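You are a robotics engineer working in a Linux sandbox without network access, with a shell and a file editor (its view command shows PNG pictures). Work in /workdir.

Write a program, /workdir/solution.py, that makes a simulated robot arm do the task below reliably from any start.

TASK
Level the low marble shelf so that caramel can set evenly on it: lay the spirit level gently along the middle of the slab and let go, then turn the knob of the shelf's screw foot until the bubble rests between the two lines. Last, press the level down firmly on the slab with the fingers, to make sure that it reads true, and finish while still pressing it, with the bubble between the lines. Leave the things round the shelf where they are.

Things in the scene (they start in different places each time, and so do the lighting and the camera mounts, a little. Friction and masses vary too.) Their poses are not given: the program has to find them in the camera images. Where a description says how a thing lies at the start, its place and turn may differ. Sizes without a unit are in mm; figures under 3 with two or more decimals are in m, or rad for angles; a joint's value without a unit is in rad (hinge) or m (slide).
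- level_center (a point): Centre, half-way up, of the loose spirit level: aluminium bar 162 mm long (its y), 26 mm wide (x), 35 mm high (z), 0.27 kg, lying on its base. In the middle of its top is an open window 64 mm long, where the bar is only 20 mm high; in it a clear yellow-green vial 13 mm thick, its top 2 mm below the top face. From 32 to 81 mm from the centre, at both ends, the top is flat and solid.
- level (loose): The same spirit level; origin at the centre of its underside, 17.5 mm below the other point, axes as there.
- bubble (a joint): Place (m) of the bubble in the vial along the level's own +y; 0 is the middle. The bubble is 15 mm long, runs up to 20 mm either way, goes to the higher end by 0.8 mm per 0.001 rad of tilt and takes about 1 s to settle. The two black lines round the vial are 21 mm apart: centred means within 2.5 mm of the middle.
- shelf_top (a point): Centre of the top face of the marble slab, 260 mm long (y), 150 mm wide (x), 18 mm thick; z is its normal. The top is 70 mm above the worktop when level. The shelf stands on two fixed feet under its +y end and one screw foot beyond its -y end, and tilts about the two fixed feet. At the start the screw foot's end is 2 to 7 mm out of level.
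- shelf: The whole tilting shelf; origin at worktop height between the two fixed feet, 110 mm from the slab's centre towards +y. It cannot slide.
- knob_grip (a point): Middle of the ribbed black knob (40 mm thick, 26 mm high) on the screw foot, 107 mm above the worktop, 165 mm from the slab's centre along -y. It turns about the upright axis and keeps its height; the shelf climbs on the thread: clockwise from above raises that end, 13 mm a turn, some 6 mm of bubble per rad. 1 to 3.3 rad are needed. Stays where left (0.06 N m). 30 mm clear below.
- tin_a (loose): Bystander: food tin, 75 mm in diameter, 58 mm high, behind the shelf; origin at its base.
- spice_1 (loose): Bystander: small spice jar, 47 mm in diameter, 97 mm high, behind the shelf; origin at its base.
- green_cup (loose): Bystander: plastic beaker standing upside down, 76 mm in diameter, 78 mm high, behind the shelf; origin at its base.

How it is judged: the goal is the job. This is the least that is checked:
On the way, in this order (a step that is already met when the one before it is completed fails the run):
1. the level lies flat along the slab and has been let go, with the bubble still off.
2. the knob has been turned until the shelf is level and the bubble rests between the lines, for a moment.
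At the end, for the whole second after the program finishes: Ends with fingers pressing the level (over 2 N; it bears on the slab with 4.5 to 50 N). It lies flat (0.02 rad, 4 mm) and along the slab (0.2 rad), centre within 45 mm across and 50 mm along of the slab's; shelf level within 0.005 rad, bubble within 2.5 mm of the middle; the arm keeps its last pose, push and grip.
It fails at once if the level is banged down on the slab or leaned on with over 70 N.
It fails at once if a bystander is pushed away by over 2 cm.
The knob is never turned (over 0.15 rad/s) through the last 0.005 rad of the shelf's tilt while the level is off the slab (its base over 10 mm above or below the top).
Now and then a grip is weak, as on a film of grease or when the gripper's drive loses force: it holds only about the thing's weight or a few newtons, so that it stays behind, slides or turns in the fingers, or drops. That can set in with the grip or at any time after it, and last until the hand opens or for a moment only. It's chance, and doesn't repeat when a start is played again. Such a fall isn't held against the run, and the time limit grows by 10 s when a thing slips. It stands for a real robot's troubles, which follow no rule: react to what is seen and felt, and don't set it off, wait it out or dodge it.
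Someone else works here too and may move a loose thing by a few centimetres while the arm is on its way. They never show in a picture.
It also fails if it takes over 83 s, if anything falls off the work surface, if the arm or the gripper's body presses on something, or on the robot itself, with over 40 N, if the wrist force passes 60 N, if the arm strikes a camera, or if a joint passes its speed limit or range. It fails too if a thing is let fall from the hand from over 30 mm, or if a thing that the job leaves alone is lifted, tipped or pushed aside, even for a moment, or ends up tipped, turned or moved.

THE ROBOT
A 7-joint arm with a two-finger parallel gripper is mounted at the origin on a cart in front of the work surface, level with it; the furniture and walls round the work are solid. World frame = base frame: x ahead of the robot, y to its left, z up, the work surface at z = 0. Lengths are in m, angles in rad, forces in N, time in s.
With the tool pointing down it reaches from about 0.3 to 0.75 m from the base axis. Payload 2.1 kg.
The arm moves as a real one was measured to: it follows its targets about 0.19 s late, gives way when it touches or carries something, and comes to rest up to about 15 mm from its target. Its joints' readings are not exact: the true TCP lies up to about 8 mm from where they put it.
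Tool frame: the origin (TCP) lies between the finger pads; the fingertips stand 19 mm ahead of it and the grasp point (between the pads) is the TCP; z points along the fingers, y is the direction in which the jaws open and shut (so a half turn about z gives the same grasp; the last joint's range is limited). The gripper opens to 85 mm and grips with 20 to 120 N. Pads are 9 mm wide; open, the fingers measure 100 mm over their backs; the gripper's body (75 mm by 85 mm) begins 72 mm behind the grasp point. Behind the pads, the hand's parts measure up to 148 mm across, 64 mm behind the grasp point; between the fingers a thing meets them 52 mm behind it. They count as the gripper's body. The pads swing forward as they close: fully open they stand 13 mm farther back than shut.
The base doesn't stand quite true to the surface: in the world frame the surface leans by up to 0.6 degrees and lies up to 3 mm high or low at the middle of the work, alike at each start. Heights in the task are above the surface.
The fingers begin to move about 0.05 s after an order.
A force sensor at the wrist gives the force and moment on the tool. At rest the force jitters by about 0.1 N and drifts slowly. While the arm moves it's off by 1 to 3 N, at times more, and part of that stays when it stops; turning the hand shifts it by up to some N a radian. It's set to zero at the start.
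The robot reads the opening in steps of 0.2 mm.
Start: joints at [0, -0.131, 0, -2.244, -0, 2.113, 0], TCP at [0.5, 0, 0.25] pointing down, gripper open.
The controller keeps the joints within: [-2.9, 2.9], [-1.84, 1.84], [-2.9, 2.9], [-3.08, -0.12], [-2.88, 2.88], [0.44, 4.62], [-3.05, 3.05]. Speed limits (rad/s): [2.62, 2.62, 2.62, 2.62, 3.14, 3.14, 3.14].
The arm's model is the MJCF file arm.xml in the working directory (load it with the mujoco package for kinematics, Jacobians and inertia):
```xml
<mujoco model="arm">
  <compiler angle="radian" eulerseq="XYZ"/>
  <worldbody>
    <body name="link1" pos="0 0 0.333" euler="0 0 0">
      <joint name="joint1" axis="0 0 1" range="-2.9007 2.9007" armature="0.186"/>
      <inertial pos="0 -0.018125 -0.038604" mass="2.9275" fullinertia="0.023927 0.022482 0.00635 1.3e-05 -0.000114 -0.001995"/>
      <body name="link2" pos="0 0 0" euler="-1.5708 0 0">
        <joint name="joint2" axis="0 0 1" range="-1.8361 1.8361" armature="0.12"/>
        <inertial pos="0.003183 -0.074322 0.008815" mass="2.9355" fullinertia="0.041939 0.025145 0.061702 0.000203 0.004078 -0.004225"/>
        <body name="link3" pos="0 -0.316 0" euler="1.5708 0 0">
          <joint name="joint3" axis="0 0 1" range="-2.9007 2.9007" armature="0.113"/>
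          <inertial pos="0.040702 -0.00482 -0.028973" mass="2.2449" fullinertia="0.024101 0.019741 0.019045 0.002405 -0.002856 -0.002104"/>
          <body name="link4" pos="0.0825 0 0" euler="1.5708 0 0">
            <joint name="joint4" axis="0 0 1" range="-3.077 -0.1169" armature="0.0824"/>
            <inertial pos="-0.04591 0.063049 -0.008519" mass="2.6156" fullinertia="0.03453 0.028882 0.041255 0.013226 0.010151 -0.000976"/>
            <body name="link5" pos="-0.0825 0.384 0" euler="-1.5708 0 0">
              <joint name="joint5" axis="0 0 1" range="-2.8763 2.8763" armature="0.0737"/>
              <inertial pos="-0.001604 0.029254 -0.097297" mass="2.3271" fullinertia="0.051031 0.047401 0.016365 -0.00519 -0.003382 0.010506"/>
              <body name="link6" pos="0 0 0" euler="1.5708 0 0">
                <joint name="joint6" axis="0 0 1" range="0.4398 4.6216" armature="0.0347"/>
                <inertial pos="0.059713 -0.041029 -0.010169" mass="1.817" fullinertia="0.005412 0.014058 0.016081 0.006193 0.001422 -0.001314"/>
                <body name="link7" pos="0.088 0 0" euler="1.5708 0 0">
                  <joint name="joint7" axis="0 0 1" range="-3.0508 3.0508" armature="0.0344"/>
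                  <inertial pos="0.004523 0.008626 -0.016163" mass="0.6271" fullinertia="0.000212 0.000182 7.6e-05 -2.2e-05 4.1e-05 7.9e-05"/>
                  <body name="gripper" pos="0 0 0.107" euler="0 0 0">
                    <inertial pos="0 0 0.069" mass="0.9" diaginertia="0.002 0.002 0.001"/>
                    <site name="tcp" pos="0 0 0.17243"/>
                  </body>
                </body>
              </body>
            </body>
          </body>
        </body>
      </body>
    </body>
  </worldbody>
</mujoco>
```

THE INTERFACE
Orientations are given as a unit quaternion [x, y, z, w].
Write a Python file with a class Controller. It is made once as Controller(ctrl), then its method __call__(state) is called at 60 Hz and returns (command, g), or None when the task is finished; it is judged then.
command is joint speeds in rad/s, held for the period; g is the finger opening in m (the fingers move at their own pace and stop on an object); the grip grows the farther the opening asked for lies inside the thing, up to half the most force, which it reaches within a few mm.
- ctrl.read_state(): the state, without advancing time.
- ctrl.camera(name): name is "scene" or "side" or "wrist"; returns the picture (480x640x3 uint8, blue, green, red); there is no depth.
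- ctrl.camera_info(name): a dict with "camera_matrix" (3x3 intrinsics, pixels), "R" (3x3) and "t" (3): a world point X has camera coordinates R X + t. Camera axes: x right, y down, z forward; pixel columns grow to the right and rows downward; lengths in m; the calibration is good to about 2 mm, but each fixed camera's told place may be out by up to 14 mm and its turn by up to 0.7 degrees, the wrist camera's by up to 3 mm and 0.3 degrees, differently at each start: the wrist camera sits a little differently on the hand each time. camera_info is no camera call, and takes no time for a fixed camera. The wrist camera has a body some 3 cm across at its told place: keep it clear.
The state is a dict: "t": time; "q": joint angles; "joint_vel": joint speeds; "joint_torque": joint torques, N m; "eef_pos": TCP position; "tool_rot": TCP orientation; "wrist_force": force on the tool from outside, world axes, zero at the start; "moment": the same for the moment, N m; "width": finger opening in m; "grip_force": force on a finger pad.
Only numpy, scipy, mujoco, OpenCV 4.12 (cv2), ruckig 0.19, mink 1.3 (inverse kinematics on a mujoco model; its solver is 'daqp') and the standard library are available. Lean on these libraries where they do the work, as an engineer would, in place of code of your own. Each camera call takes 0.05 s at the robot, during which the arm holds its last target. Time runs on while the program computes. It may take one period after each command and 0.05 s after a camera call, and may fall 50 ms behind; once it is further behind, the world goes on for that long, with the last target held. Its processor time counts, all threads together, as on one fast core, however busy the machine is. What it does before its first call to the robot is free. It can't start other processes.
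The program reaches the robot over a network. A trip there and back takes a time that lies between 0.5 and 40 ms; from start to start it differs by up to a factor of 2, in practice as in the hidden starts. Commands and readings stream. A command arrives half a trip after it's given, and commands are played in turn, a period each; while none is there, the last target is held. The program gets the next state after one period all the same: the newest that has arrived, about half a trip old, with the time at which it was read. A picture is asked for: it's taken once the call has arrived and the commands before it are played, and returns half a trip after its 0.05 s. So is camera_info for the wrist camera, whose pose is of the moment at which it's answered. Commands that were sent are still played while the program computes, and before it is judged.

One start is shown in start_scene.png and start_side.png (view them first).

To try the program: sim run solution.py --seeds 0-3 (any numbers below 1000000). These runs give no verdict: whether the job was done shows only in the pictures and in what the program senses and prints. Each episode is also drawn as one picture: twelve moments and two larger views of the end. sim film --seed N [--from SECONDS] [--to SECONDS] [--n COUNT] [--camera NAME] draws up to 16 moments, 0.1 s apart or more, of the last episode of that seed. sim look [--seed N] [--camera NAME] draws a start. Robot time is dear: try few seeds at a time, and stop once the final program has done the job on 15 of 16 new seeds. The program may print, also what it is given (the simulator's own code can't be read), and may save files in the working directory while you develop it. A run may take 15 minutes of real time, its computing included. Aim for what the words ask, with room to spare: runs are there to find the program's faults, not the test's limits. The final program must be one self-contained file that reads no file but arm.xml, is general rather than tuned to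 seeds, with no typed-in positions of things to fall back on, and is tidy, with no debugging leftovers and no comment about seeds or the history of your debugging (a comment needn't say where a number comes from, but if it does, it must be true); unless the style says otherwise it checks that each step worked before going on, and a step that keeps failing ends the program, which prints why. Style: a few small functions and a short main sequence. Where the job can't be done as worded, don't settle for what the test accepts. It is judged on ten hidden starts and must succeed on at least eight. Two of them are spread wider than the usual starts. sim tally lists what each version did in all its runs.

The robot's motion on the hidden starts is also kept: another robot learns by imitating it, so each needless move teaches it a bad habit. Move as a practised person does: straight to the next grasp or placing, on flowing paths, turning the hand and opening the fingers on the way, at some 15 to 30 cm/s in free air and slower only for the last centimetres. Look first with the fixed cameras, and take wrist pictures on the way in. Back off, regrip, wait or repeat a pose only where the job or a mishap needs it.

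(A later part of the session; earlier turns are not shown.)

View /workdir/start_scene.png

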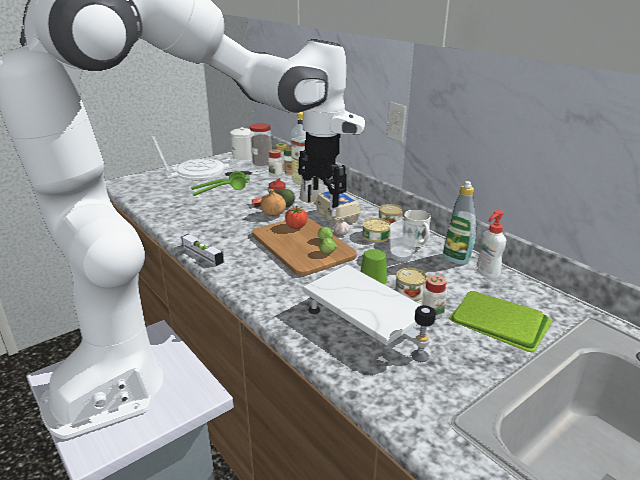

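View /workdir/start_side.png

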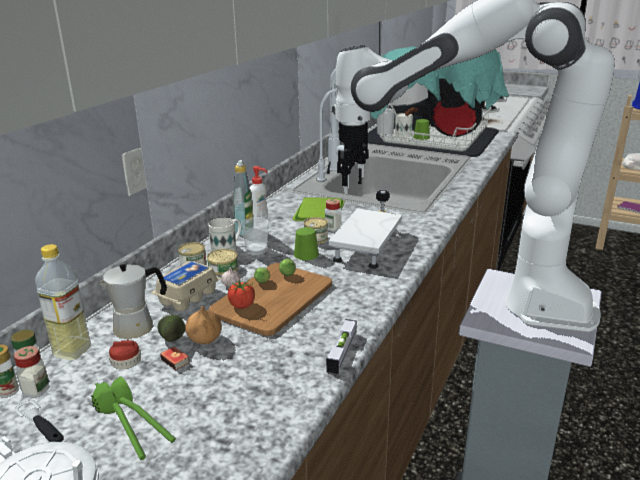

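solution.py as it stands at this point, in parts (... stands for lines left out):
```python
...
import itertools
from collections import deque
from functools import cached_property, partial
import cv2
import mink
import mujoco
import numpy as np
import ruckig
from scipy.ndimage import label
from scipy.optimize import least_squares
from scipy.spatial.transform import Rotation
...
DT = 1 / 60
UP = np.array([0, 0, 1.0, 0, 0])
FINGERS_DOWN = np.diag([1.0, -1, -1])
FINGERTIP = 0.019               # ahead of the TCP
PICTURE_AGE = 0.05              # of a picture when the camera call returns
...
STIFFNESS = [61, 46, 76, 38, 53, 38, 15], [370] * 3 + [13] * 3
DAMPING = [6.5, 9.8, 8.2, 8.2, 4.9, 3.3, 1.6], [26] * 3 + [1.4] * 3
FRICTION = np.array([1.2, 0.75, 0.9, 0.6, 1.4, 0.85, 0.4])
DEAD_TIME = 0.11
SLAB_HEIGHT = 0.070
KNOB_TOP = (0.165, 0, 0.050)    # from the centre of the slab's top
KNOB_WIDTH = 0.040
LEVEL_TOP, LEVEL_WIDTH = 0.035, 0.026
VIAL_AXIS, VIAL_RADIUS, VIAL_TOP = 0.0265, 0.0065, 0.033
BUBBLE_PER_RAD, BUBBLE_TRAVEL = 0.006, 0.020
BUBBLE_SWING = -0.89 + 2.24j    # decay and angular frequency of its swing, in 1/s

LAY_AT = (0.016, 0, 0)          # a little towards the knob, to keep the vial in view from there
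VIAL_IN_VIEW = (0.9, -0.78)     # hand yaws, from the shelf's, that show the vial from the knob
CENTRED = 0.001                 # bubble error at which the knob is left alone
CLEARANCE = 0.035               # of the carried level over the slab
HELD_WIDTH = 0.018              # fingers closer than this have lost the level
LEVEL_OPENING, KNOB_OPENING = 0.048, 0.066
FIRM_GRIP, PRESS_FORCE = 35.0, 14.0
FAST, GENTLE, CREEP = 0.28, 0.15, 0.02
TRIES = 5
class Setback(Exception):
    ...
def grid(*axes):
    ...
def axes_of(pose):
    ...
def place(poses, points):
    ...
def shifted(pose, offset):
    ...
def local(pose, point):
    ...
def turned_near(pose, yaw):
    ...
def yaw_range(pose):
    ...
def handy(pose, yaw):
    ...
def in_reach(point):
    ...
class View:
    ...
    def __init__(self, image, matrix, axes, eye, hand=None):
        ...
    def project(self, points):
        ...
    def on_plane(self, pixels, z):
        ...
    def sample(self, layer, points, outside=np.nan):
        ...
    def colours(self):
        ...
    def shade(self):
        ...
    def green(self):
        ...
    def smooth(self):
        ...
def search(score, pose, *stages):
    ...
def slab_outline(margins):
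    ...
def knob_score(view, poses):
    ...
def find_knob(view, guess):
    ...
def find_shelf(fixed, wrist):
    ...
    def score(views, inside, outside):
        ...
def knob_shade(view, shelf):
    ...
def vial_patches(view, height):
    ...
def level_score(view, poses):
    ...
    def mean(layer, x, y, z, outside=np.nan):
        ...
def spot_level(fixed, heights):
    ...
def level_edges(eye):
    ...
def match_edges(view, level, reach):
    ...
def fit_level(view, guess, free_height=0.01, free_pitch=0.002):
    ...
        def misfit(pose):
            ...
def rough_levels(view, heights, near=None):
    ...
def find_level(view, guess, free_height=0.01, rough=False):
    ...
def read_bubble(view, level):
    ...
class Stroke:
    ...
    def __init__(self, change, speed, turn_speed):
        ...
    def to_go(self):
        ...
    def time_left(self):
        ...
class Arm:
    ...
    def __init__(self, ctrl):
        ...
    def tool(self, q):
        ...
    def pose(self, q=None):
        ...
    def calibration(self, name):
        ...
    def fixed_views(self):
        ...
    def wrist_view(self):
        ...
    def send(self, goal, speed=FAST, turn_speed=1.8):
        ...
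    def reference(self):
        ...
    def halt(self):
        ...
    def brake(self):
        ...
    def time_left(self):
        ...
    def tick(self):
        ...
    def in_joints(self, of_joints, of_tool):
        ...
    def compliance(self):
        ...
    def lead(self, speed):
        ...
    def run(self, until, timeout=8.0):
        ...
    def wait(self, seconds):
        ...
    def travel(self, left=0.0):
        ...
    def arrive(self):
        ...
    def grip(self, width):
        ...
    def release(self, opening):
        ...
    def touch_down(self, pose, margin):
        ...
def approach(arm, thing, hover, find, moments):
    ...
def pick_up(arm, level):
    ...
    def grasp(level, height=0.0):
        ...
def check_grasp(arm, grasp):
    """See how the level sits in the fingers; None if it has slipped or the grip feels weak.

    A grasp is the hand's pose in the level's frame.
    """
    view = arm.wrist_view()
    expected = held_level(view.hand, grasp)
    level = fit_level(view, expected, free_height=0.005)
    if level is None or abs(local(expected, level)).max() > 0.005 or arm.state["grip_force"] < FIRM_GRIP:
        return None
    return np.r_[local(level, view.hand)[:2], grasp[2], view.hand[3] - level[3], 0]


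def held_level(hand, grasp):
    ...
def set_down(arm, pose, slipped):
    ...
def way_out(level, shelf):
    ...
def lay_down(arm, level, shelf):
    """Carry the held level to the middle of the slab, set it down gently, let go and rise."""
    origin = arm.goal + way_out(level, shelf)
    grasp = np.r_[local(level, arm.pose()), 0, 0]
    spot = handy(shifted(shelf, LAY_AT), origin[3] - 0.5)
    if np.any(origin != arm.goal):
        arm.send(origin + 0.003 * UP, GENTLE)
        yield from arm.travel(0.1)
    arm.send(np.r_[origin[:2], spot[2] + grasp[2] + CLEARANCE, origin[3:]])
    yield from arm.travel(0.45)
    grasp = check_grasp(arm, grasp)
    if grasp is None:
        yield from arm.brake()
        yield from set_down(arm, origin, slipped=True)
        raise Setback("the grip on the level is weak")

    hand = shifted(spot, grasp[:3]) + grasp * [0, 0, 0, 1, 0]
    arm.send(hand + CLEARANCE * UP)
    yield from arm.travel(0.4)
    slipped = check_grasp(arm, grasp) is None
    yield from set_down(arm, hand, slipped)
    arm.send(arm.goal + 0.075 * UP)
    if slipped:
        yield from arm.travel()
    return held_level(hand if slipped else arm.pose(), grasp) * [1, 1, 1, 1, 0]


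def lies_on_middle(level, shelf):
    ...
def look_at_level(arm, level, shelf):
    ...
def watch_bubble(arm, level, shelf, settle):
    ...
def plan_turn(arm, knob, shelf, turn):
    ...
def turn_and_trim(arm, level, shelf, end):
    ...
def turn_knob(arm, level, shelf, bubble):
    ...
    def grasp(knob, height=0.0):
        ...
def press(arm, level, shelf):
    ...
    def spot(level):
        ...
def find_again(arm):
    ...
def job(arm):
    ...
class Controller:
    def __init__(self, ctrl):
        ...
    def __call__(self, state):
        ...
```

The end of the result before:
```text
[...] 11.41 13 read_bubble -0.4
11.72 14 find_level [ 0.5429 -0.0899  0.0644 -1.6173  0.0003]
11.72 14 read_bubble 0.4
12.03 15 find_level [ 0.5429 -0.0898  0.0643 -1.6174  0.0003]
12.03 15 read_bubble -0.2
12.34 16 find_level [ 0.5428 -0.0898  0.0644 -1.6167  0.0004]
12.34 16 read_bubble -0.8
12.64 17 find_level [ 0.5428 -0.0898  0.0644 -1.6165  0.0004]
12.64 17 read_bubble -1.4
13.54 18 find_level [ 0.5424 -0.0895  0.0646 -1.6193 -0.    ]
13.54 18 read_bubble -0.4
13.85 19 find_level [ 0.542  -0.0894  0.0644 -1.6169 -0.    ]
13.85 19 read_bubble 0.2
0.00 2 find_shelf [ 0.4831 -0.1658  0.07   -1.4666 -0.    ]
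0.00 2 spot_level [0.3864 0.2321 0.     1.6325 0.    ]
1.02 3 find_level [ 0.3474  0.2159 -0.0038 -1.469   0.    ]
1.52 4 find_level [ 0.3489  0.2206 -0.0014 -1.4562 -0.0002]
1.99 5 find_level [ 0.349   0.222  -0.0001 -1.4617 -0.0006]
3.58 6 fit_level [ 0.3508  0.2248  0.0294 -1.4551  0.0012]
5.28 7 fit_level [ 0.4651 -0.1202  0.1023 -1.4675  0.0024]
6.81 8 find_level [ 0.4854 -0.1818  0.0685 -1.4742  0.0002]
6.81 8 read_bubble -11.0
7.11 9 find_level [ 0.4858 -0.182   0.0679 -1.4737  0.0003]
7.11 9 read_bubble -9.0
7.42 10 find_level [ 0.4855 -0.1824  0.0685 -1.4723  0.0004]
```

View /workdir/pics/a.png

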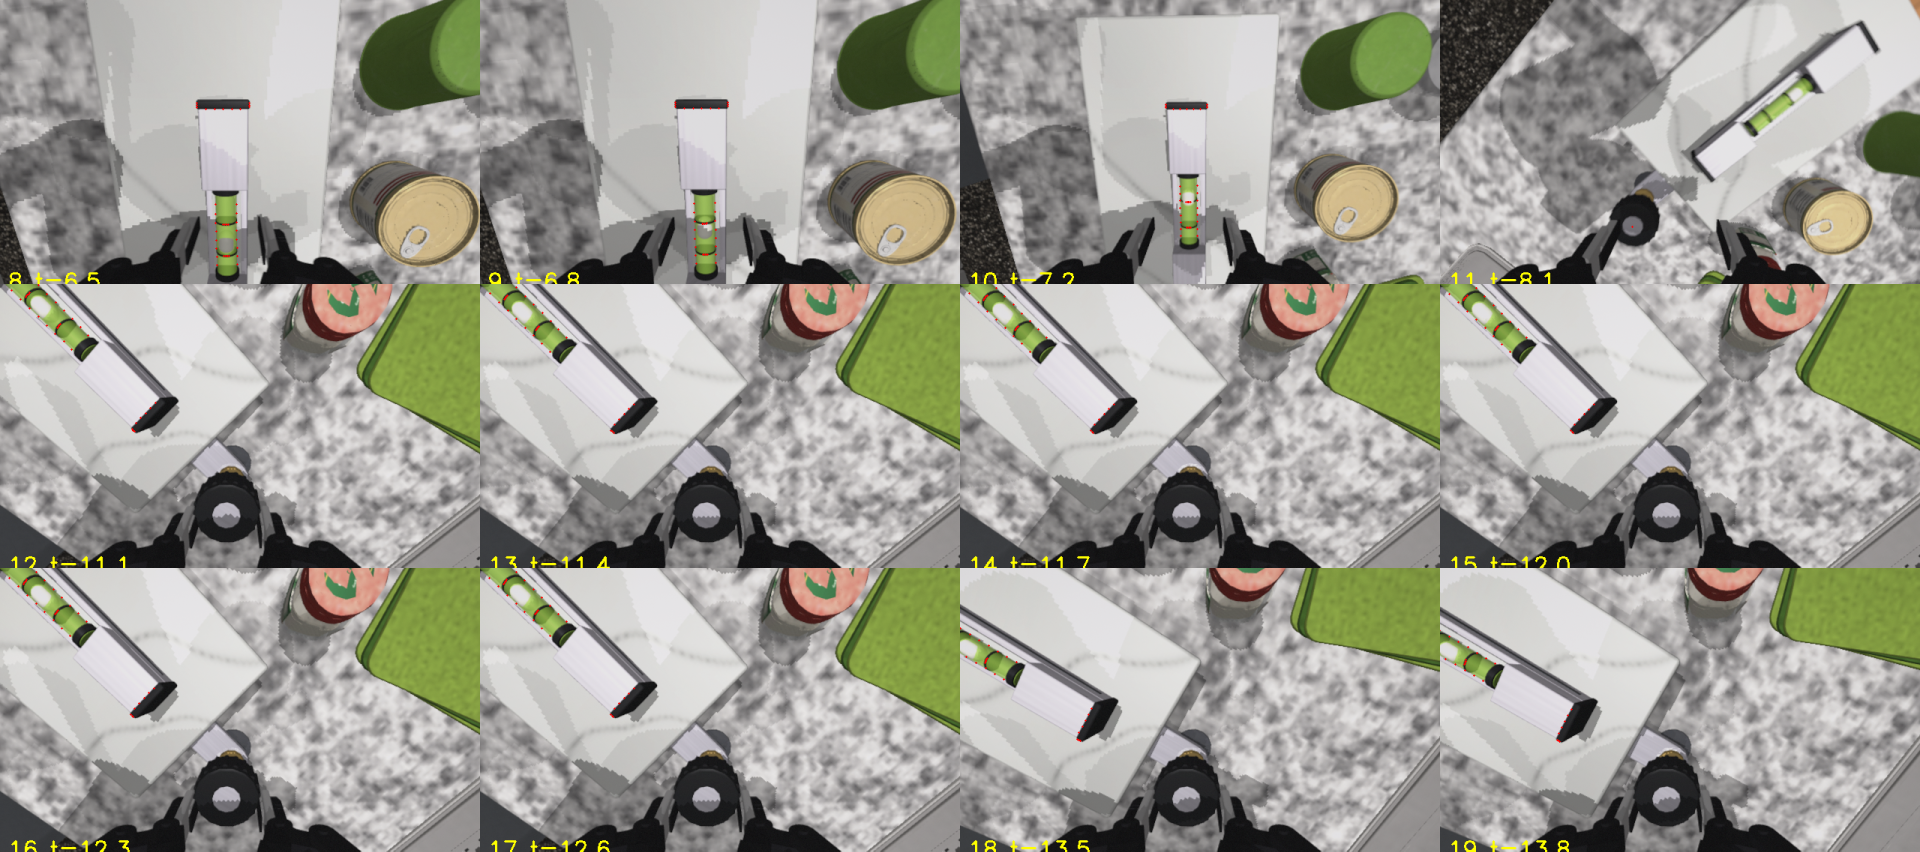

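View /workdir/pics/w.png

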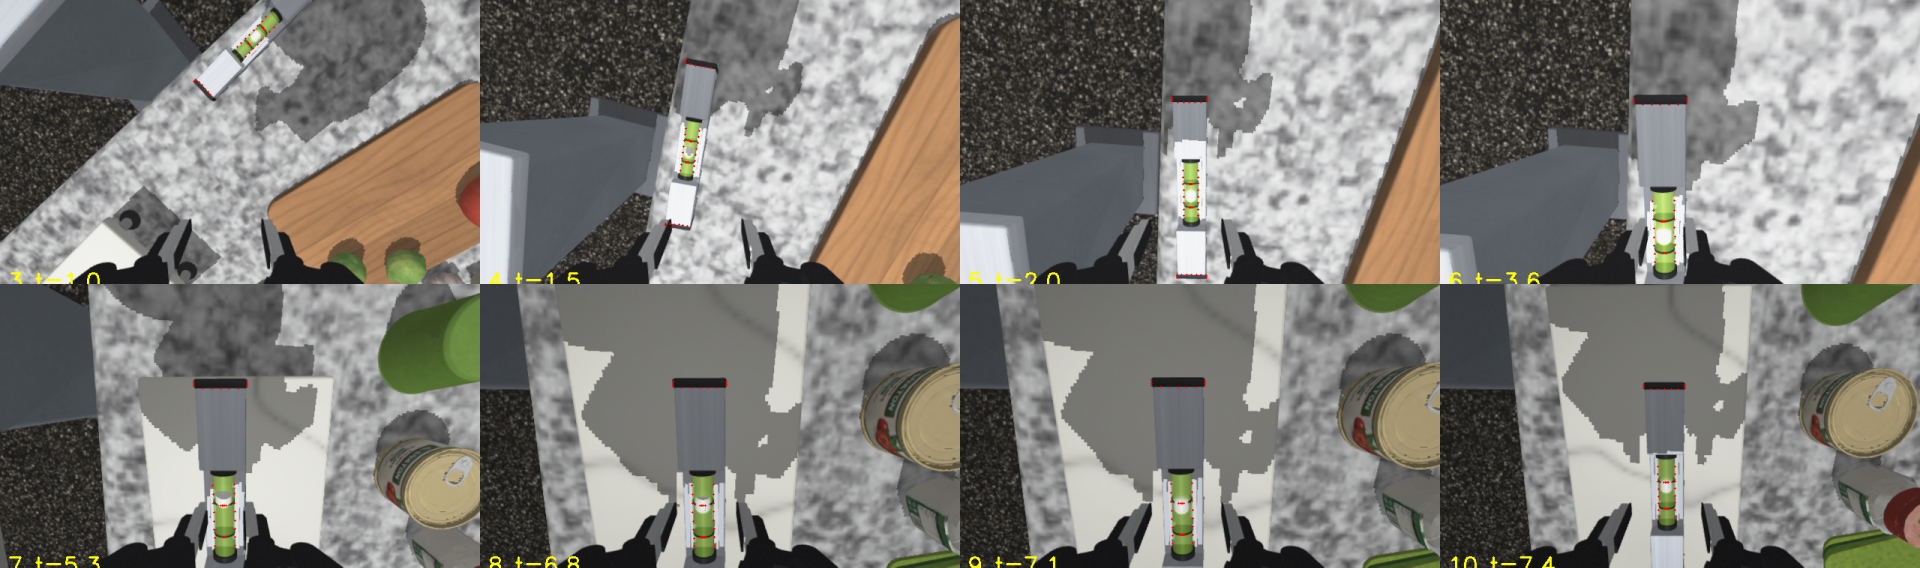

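```bash
cd /workdir; cat > dev/held.py <<'E'
import sys; sys.path[:0]=['.','dev']
from solution import *
import solution as S
import pickle,glob,time,os
np.set_printoptions(precision=1,suppress=True,linewidth=220)
ls=S.least_squares; last=[0]
def f(*a,**k): r=ls(*a,**k); last[0]=r; return r
S.least_squares=f
for fn in sorted(glob.glob('data/run_*'),key=os.path.getmtime)[3:]:
    log,pics,ev=pickle.load(open(fn,'rb')); out=[]
    for name,t,k,a,r in ev:
        if name=='fit_level' and not any(e[0]=='find_level' and e[2]==k for e in ev) and pics[k][5][2]<0.15:
            v=View(pics[k][1][:378],*pics[k][2:]); W=fit_level(v,a[0],.005); g=abs(last[0].fun[:-5])<1.3
            out.append('%s %s %.2f/%d |'%(None if W is None else local(a[0],W)*1e3,local(a[0],v.hand)*1e3,g.mean(),len(g)))
    print(fn[-10:-4],*out[:2])
E
python dev/held.py; sim film --seed 1004 --from 1 --to 2 --n 2 >/dev/null
```

View /workdir/pics/film_49_1004.png

```text
322828 [ 0.2  1.  -2. ] [-0.1 -0.5 24.5] 0.95/37 | [ 0.4  1.  -2.8] [-0.1 -0.5 24.5] 0.97/32 |
079881 [-0.3  1.1  0.7] [ 0.4  0.2 23.9] 0.97/37 | [-0.3  1.2  0.6] [ 0.4  0.2 23.9] 1.00/32 |
180576 [-0.2 -0.6 -1.4] [ 0.1 -1.2 24.6] 0.95/37 | [-0.2 -0.6 -1.8] [ 0.1 -1.2 24.6] 0.94/32 |
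837374 [-0.9 -1.3 -1.2] [ 1.4  0.6 24.1] 0.97/37 | [-0.8 -1.2 -1.1] [ 1.4  0.6 24.1] 1.00/32 |
888387 [-1.1 -1.  -1.5] [ 0.3 -0.4 24.1] 0.97/37 | [-1.  -0.9 -1.6] [ 0.3 -0.4 24.1] 0.97/37 |
093584 [-0.9 -0.6 -0.6] [ 0.6  0.3 24.1] 0.97/37 | [-0.9 -0.5 -0.6] [ 0.6  0.3 24.1] 0.97/37 |
964868 [-1.3  1.   1.1] [ 0.6 -0.4 23.4] 0.95/37 | [-1.2  1.   1.4] [ 0.6 -0.4 23.4] 0.95/37 |
541273 [-0.8 -0.6 -0.3] [ 1.  -0.3 23.8] 0.97/37 | [-0.8 -0.5 -0. ] [ 1.  -0.3 23.8] 0.97/32 |
692028 [-0.5  0.8 -0.7] [ 0.5 -0.7 25.4] 0.95/37 | [-0.5  0.8 -1. ] [ 0.5 -0.7 25.4] 0.94/35 |
946258 [-0.5  2.   0.9] [ 0.9  0.3 23.4] 0.81/37 | [-0.5  2.   0.7] [ 0.9  0.3 23.4] 0.84/32 |
939902 [-0.5  0.  -0.2] [ 0.5 -0.7 23.9] 0.95/37 | [-0.5  0.1 -0.2] [ 0.5 -0.7 23.9] 0.94/32 |
046675 [-1.  -0.6  0.1] [ 1.  -0.2 22.9] 0.95/37 | [-1.2 -0.6  0.3] [ 1.  -0.2 22.9] 1.00/32 |
484822 [ -1.7   1.  -22.6] [-0.3 -0.5 23.8] 0.96/24 | [0.5 0.8 0.3] [ 0.8  0.7 25. ] 0.95/37 |
082477 [-1.   1.1  0.1] [ 0.5  0.1 23.9] 0.97/37 | [-0.6  2.4  5. ] [-0.7  1.3 24. ] 1.00/30 |
142916 [-0.2 -2.2  0.3] [ 1.2  0.1 24.7] 0.95/37 | None [ 1.2  0.1 24.7] 0.95/37 |
881511 [-1.4  0.9 -1.1] [-0.1  0.6 23.8] 0.95/37 | [-1.4  0.9 -1. ] [-0.1  0.6 23.8] 0.97/32 |
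381690 [-1.  -0.2 -0.6] [ 1.2 -0.8 23.9] 0.97/37 | [ 3.4  0.3 -5. ] [ 0.5 -0.2 22.9] 0.70/37 |
937896 [-0.2 -0.8  1.3] [ 0.5  0.1 25.4] 0.95/37 | [-0.2 -0.8  1.1] [ 0.5  0.1 25.4] 0.95/37 |
381857 [-0.9 -0.6 -1.6] [ 0.9 -0.8 24.6] 0.97/37 | [-0.9 -0.4 -1.4] [ 0.9 -0.8 24.6] 0.97/37 |
901292 [-1.   0.5 -0.3] [ 0.4 -0.1 23.7] 0.95/37 | [-1.2  0.  -0.8] [ 1.  -0.5 23.9] 0.95/37 |
613508 None [ 0.6 -0.4 23.5] 0.52/23 | [-2.1  0.3  2.3] [-0.1 -0.1 24.4] 0.95/37 |
981806 [ 0.3 -2.7 -1.2] [ 0.3 -0.9 24.5] 0.97/37 | [ 0.1 -0.  -2.8] [-0.   1.9 24.5] 0.97/37 |
520500 [-1.2 -1.6 -0.2] [ 0.7  0.1 22.6] 0.97/37 | [-1.2 -1.2  0.1] [ 0.9  0.3 24.5] 1.00/32 |
763209 [-1.2  1.9 -0.8] [ 0.4 -0.1 23.5] 0.97/37 | [ 0.   0.  -0.4] [ 1.6 -2.  23.5] 1.00/32 |
358199 [-1.2 -0.5  0.2] [ 0.5  0.2 23.3] 0.95/37 | [-1.8  0.3  1.8] [ 0.3  1.  22.4] 0.95/37 |
104550 [-0.8  1.9 -0.6] [-0.2 -0.1 23.6] 0.95/37 | [ 0.1 -0.  -0.9] [ 0.6 -2.  23.6] 0.95/37 |
580339 [-1.7  1.1 -0.1] [ 0.6  0.8 23.1] 0.92/37 | [-0.1  0.1  0.1] [ 2.3 -0.3 23.1] 0.97/32 |
```

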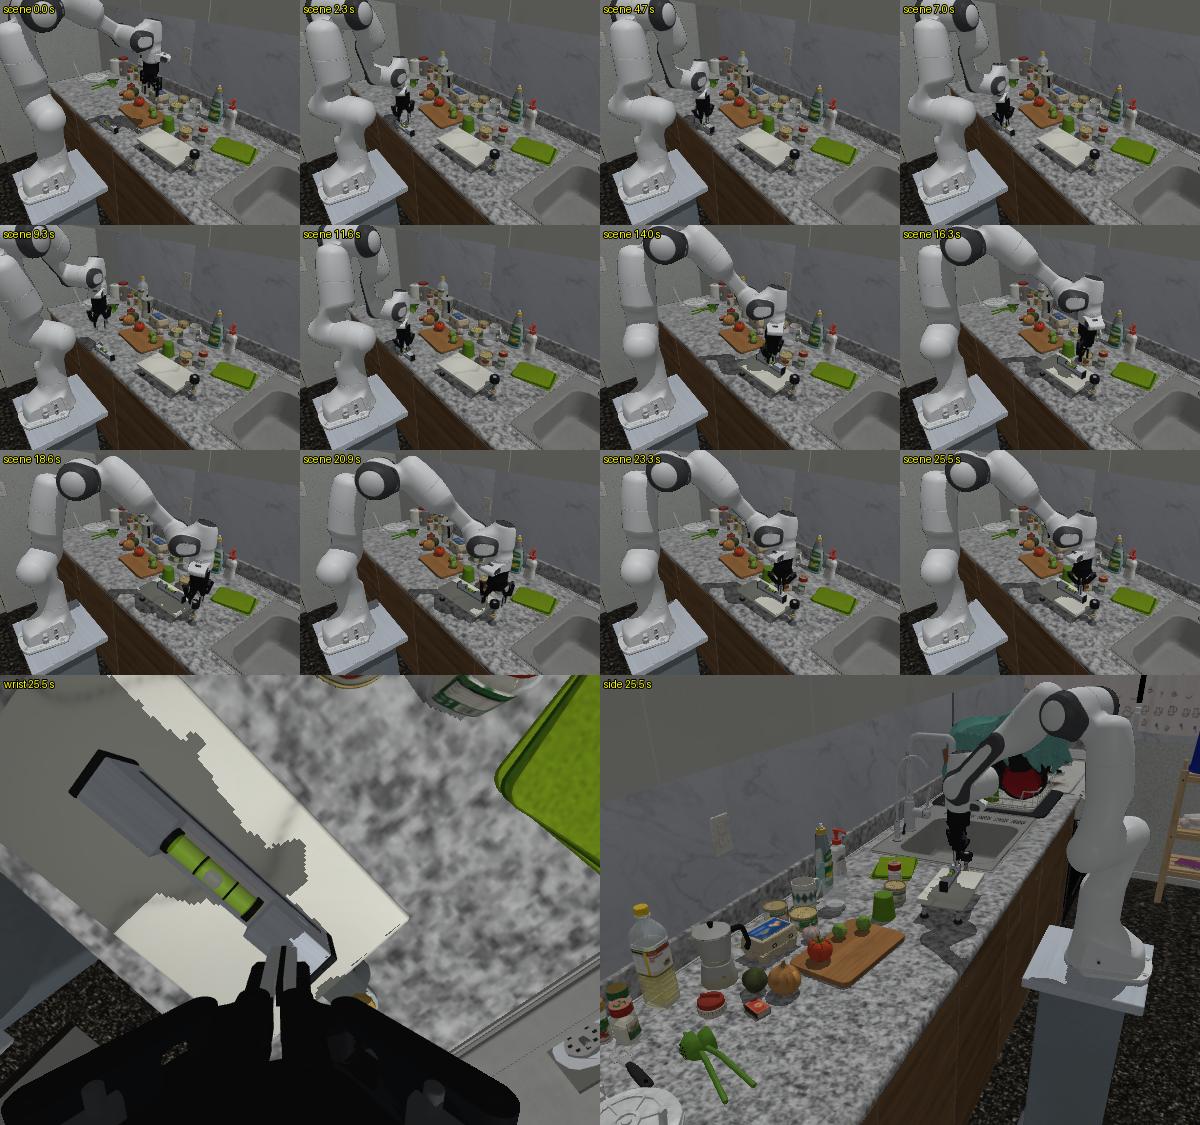

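```bash
cd /workdir; python - <<'E'
s=open('solution.py').read()
def R(a,b,n=1):
    global s
    assert a in s,a
    s=s.replace(a,b)
R("LAY_AT = (0.016,","LAY_AT = (0.020,")
R("abs(local(expected, level)).max() > 0.005","abs(local(expected, level)).max() > 0.007")
R("""    if grasp is None:
        yield from arm.brake()""","""    if grasp is None:
        why = f"the level does not sit firmly in the fingers (grip {arm.state['grip_force']:.0f} N)"
        yield from arm.brake()""")
R("""raise Setback("the grip on the level is weak")""","raise Setback(why)")
R("""    slipped = check_grasp(arm, grasp) is None
""","""    slipped = check_grasp(arm, grasp) is None
    if slipped:
        print("the level no longer sits firmly in the fingers: setting it down with care")
""")
open('solution.py','w').write(s)
E
sim run solution.py --seeds 2000-2015 | tee f2.txt | grep -v drawn
python - <<'E'
import cv2,glob,numpy as np
F=sorted(glob.glob('/workdir/pics/film_*_20[01][0-9].png'),key=lambda f:f[-8:])
I=[cv2.imread(f)[675:] for f in F]
g=lambda L:np.vstack([np.hstack(L[i:i+4]) for i in range(0,16,4)])
cv2.imwrite('/workdir/pics/a.png',g([cv2.resize(i[:,:600],None,fx=.8,fy=.8,interpolation=cv2.INTER_AREA) for i in I]))
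cv2.imwrite('/workdir/pics/w.png',g([cv2.resize(i[110:370,770:1070],None,fx=1.6,fy=1.6) for i in I]))
E
```

View /workdir/pics/a.png

View /workdir/pics/w.png

```text
seed 2000: ran (17.71 s, 0.09 s of it while the program computed)
  peaks (forces smoothed over 0.04 s; joint_speed as a share of its limit): {'wrist_N': 14.25, 'joint_speed': 0.68}; upsets: ['level was moved 18 mm at 1.1 s']
  printed:
    done: pressing with 14.0 N, bubble +0.2 mm off
seed 2001: ran (18.64 s, 0.32 s of it while the program computed)
  peaks (forces smoothed over 0.04 s; joint_speed as a share of its limit): {'wrist_N': 13.87, 'joint_speed': 0.64}
  printed:
    done: pressing with 14.1 N, bubble -0.8 mm off
seed 2002: ran (17.57 s, 0.21 s of it while the program computed)
  peaks (forces smoothed over 0.04 s; joint_speed as a share of its limit): {'wrist_N': 14.38, 'joint_speed': 0.66}
  printed:
    done: pressing with 14.1 N, bubble +0.1 mm off
seed 2003: ran (18.5 s, 0.19 s of it while the program computed)
  peaks (forces smoothed over 0.04 s; joint_speed as a share of its limit): {'wrist_N': 18.91, 'joint_speed': 0.65}
  printed:
    done: pressing with 14.6 N, bubble -0.5 mm off
seed 2004: ran (18.6 s, 0.17 s of it while the program computed)
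  peaks (forces smoothed over 0.04 s; joint_speed as a share of its limit): {'wrist_N': 19.24, 'joint_speed': 0.48}; upsets: ['level was moved 35 mm at 1.1 s']
  printed:
    done: pressing with 14.6 N, bubble -0.4 mm off
seed 2005: ran (19.41 s, 0.14 s of it while the program computed)
  peaks (forces smoothed over 0.04 s; joint_speed as a share of its limit): {'wrist_N': 13.99, 'joint_speed': 0.63}; upsets: ['level was moved 27 mm at 1.6 s']
  printed:
    done: pressing with 14.2 N, bubble -0.8 mm off
seed 2006: ran (18.3 s, 0.11 s of it while the program computed)
  peaks (forces smoothed over 0.04 s; joint_speed as a share of its limit): {'wrist_N': 14.28, 'joint_speed': 0.64}; upsets: ['level was moved 24 mm at 1.0 s']
  printed:
    done: pressing with 14.2 N, bubble -1.0 mm off
seed 2007: ran (19.27 s, 0.28 s of it while the program computed)
  peaks (forces smoothed over 0.04 s; joint_speed as a share of its limit): {'wrist_N': 14.6, 'joint_speed': 0.65}; upsets: ['level was moved 34 mm at 1.0 s']
  printed:
    done: pressing with 14.4 N, bubble -0.0 mm off
seed 2008: ran (21.27 s, 0.05 s of it while the program computed)
  peaks (forces smoothed over 0.04 s; joint_speed as a share of its limit): {'wrist_N': 14.96, 'joint_speed': 0.64}
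  printed:
    done: pressing with 14.2 N, bubble -0.2 mm off
seed 2009: ran (17.57 s, 0.07 s of it while the program computed)
  peaks (forces smoothed over 0.04 s; joint_speed as a share of its limit): {'wrist_N': 14.73, 'joint_speed': 0.68}; upsets: ['level was moved 31 mm at 0.9 s']
  printed:
    done: pressing with 14.2 N, bubble -0.4 mm off
seed 2010: ran (22.47 s, 0.12 s of it while the program computed)
  peaks (forces smoothed over 0.04 s; joint_speed as a share of its limit): {'wrist_N': 13.93, 'joint_speed': 0.64}
  printed:
    the bubble is still 3.0 mm off: taking a new grip
    done: pressing with 14.0 N, bubble +0.0 mm off
seed 2011: ran (20.54 s, 0.11 s of it while the program computed)
  peaks (forces smoothed over 0.04 s; joint_speed as a share of its limit): {'wrist_N': 14.39, 'joint_speed': 0.64}; upsets: ['level was moved 30 mm at 1.4 s']
  printed:
    done: pressing with 14.1 N, bubble -0.0 mm off
seed 2012: ran (18.7 s, 0.07 s of it while the program computed)
  peaks (forces smoothed over 0.04 s; joint_speed as a share of its limit): {'wrist_N': 14.36, 'joint_speed': 0.63}
  printed:
    done: pressing with 13.9 N, bubble -1.0 mm off
seed 2013: ran (18.89 s, 0.21 s of it while the program computed)
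  peaks (forces smoothed over 0.04 s; joint_speed as a share of its limit): {'wrist_N': 18.49, 'joint_speed': 0.65}; upsets: ['level was moved 24 mm at 1.4 s']
  printed:
    done: pressing with 14.8 N, bubble +0.3 mm off
seed 2014: ran (18.52 s, 0.05 s of it while the program computed)
  peaks (forces smoothed over 0.04 s; joint_speed as a share of its limit): {'wrist_N': 17.5, 'joint_speed': 0.65}; upsets: ['level was moved 28 mm at 1.2 s']
  printed:
    done: pressing with 14.3 N, bubble -0.7 mm off
seed 2015: ran (18.07 s, 0.11 s of it while the program computed)
  peaks (forces smoothed over 0.04 s; joint_speed as a share of its limit): {'wrist_N': 14.83, 'joint_speed': 0.65}; upsets: ['level was moved 31 mm at 1.3 s']
  printed:
    done: pressing with 14.1 N, bubble +0.2 mm off
16 run
```

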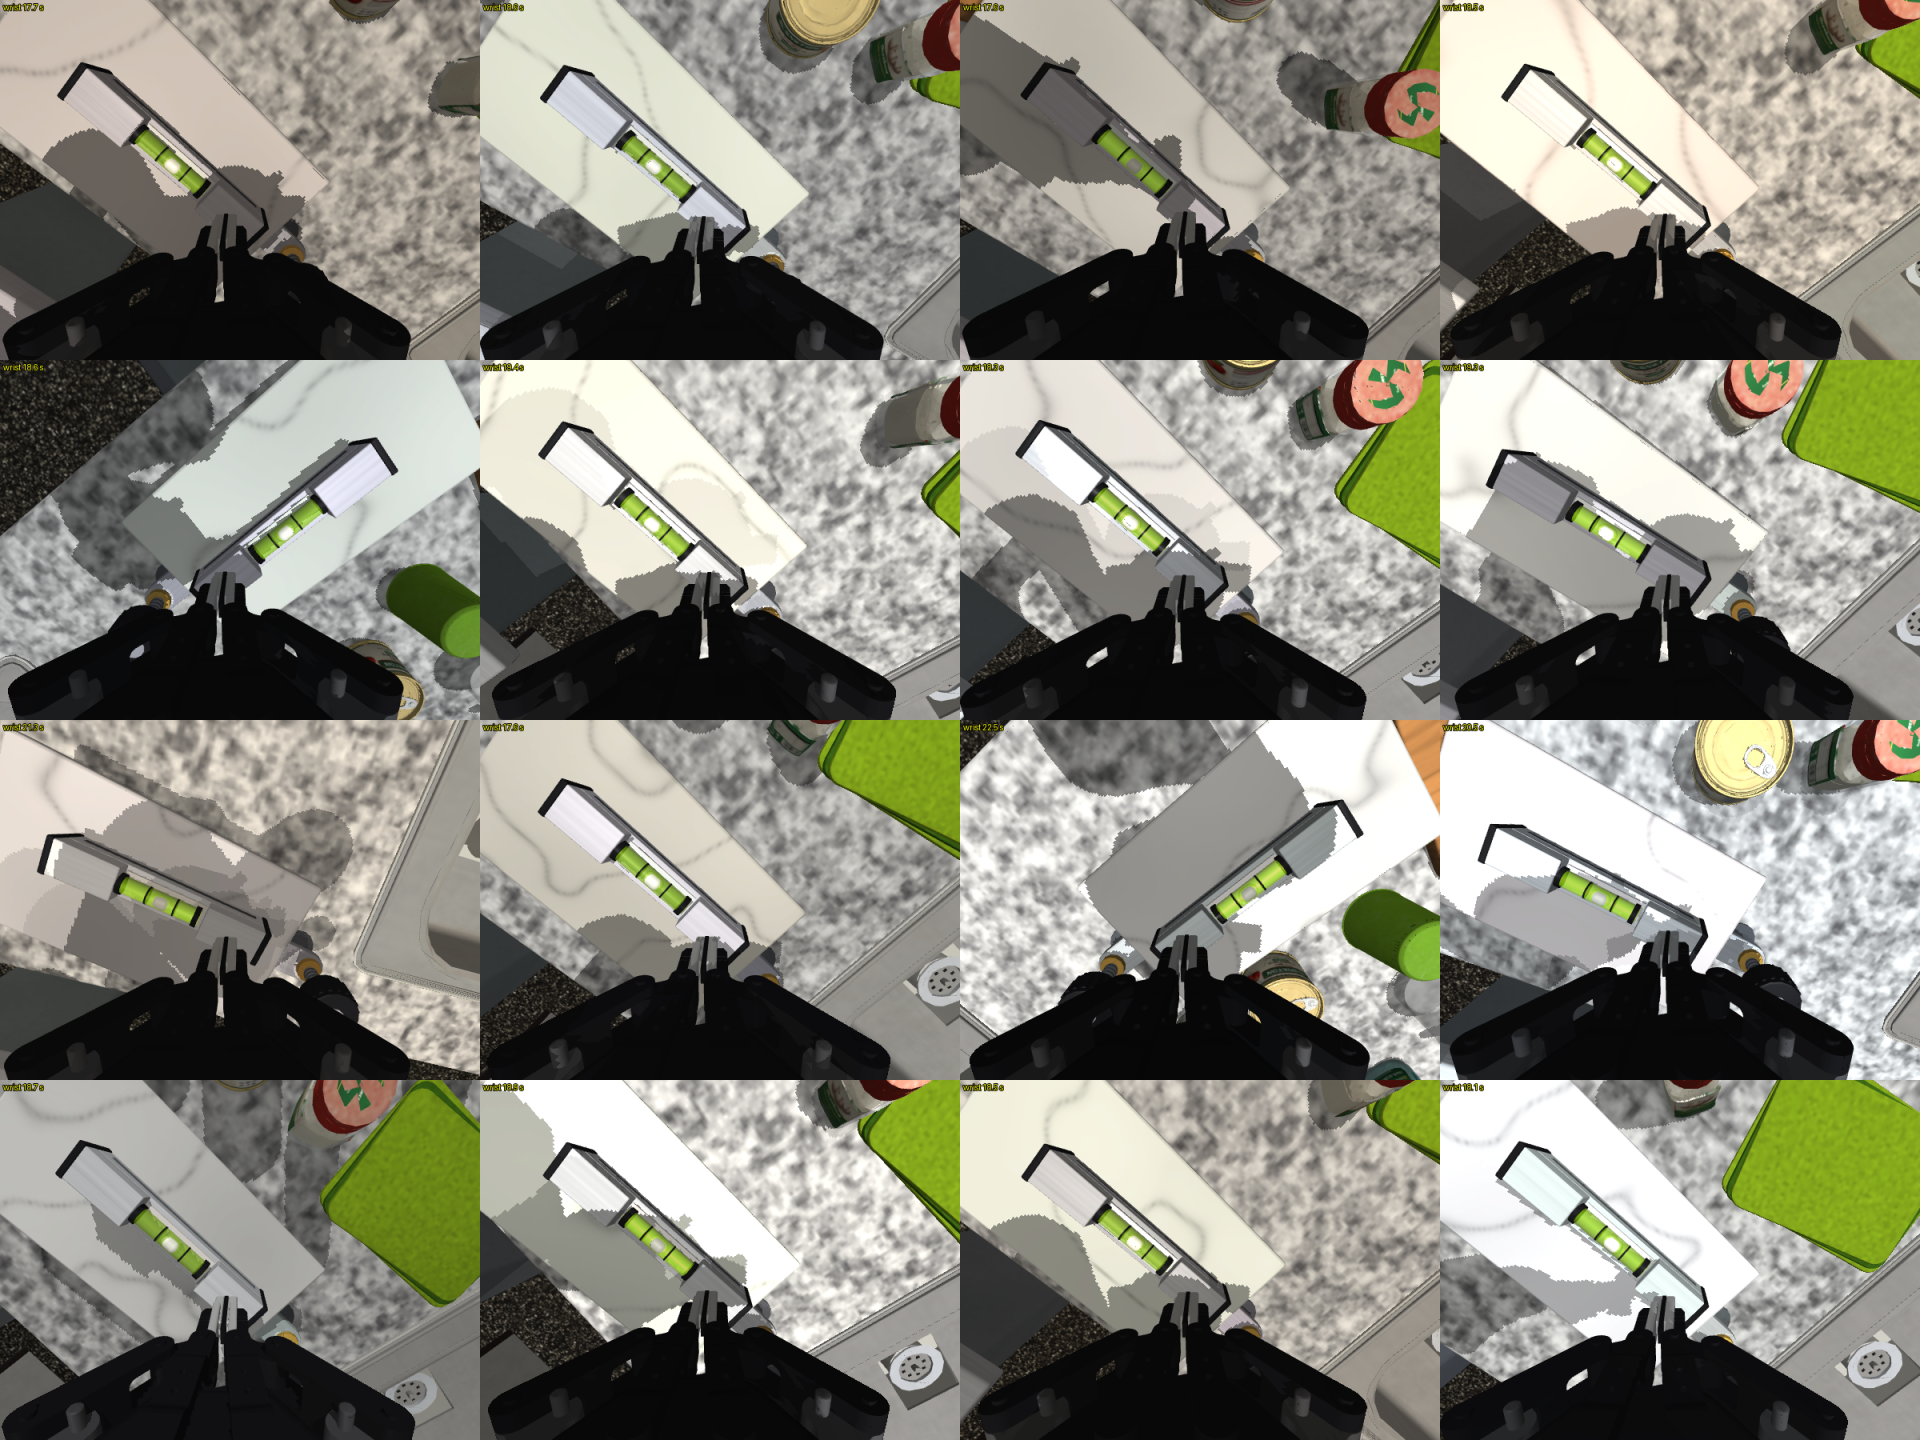

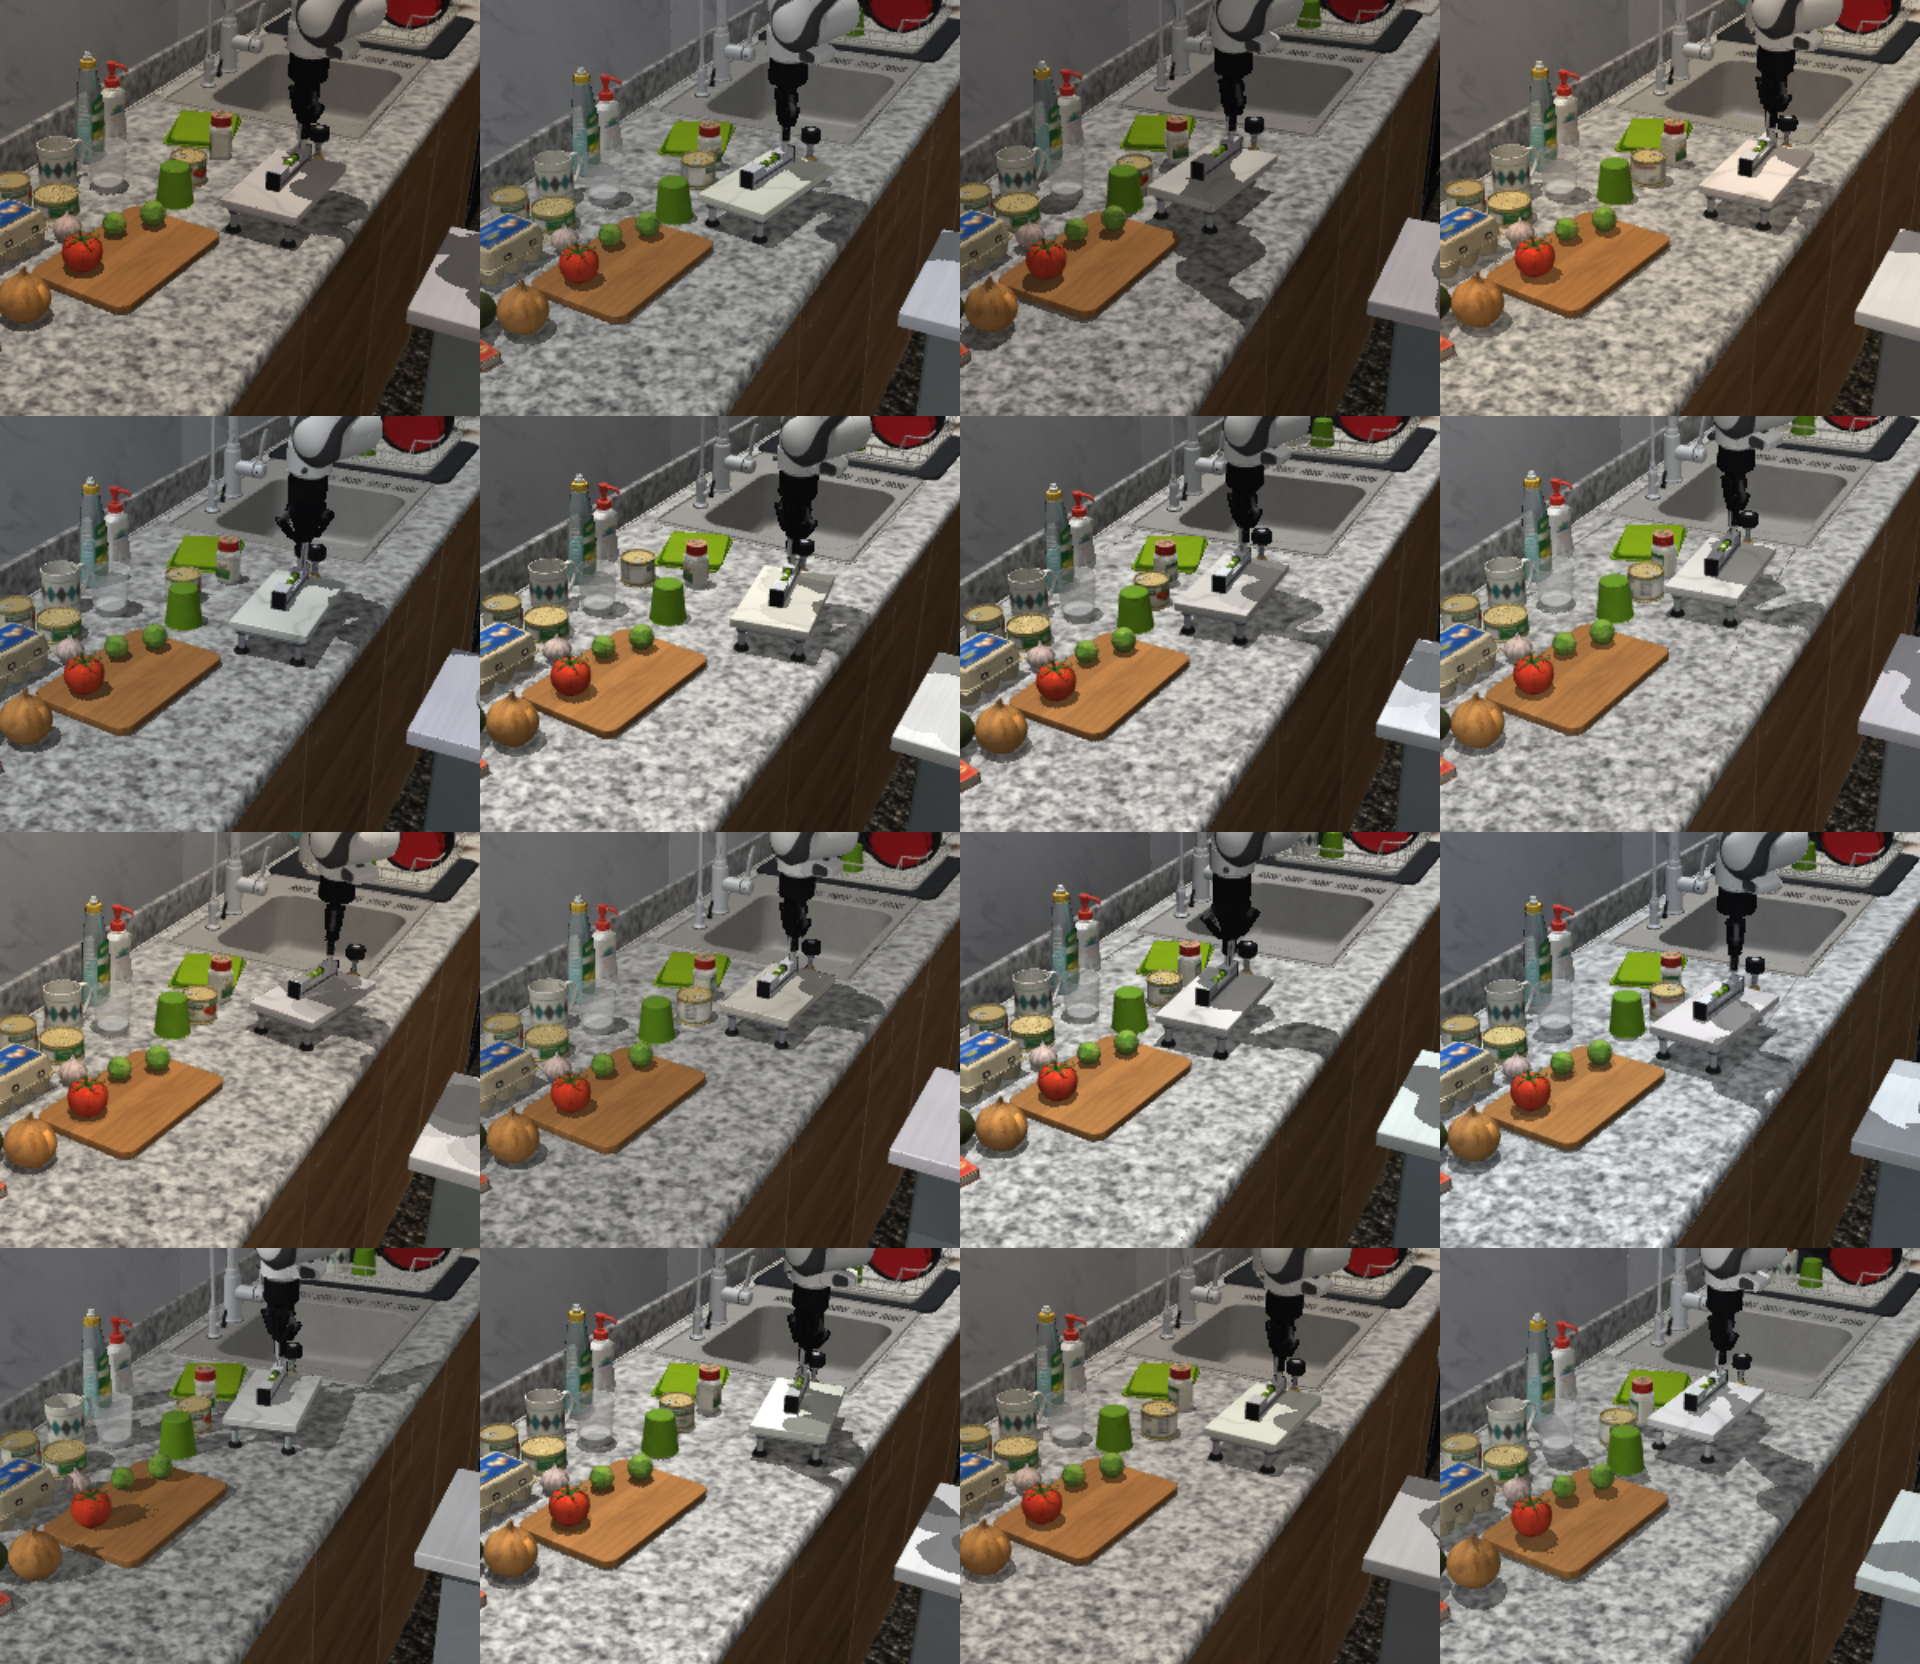

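```bash
cd /workdir; sim tally | tail -8; grep -n -i -E "seed|debug|pickle|open\(|TODO" solution.py; wc -l solution.py
```

```text
version 6, dev/logged.py: 3 runs, on seeds 4-6; peak wrist force 17 N, highest fall 0 mm, largest shift of a thing to be left alone 0 mm
version 7, dev/logged.py: 8 runs, on seeds 7-14; peak wrist force 16 N, highest fall 0 mm, largest shift of a thing to be left alone 0 mm
version 8, dev/logged.py: 8 runs, on seeds 15-22; peak wrist force 39 N, highest fall 74 mm, largest shift of a thing to be left alone 0 mm
version 9, dev/logged.py: 4 runs, on seeds 22-25; peak wrist force 16 N, highest fall 72 mm, largest shift of a thing to be left alone 0 mm
version 10, dev/logged.py: 2 runs, on seeds 26-27; peak wrist force 15 N, highest fall 0 mm, largest shift of a thing to be left alone 0 mm
version 11, solution.py: 8 runs, on seeds 1000-1007; peak wrist force 18 N, highest fall 0 mm, largest shift of a thing to be left alone 0 mm
version 12, dev/logged.py: 2 runs, on seeds 1001,1004; peak wrist force 15 N, highest fall 0 mm, largest shift of a thing to be left alone 0 mm
version 13, solution.py as it stands: 16 runs, on seeds 2000-2015; peak wrist force 19 N, highest fall 0 mm, largest shift of a thing to be left alone 0 mm
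812 solution.py
```

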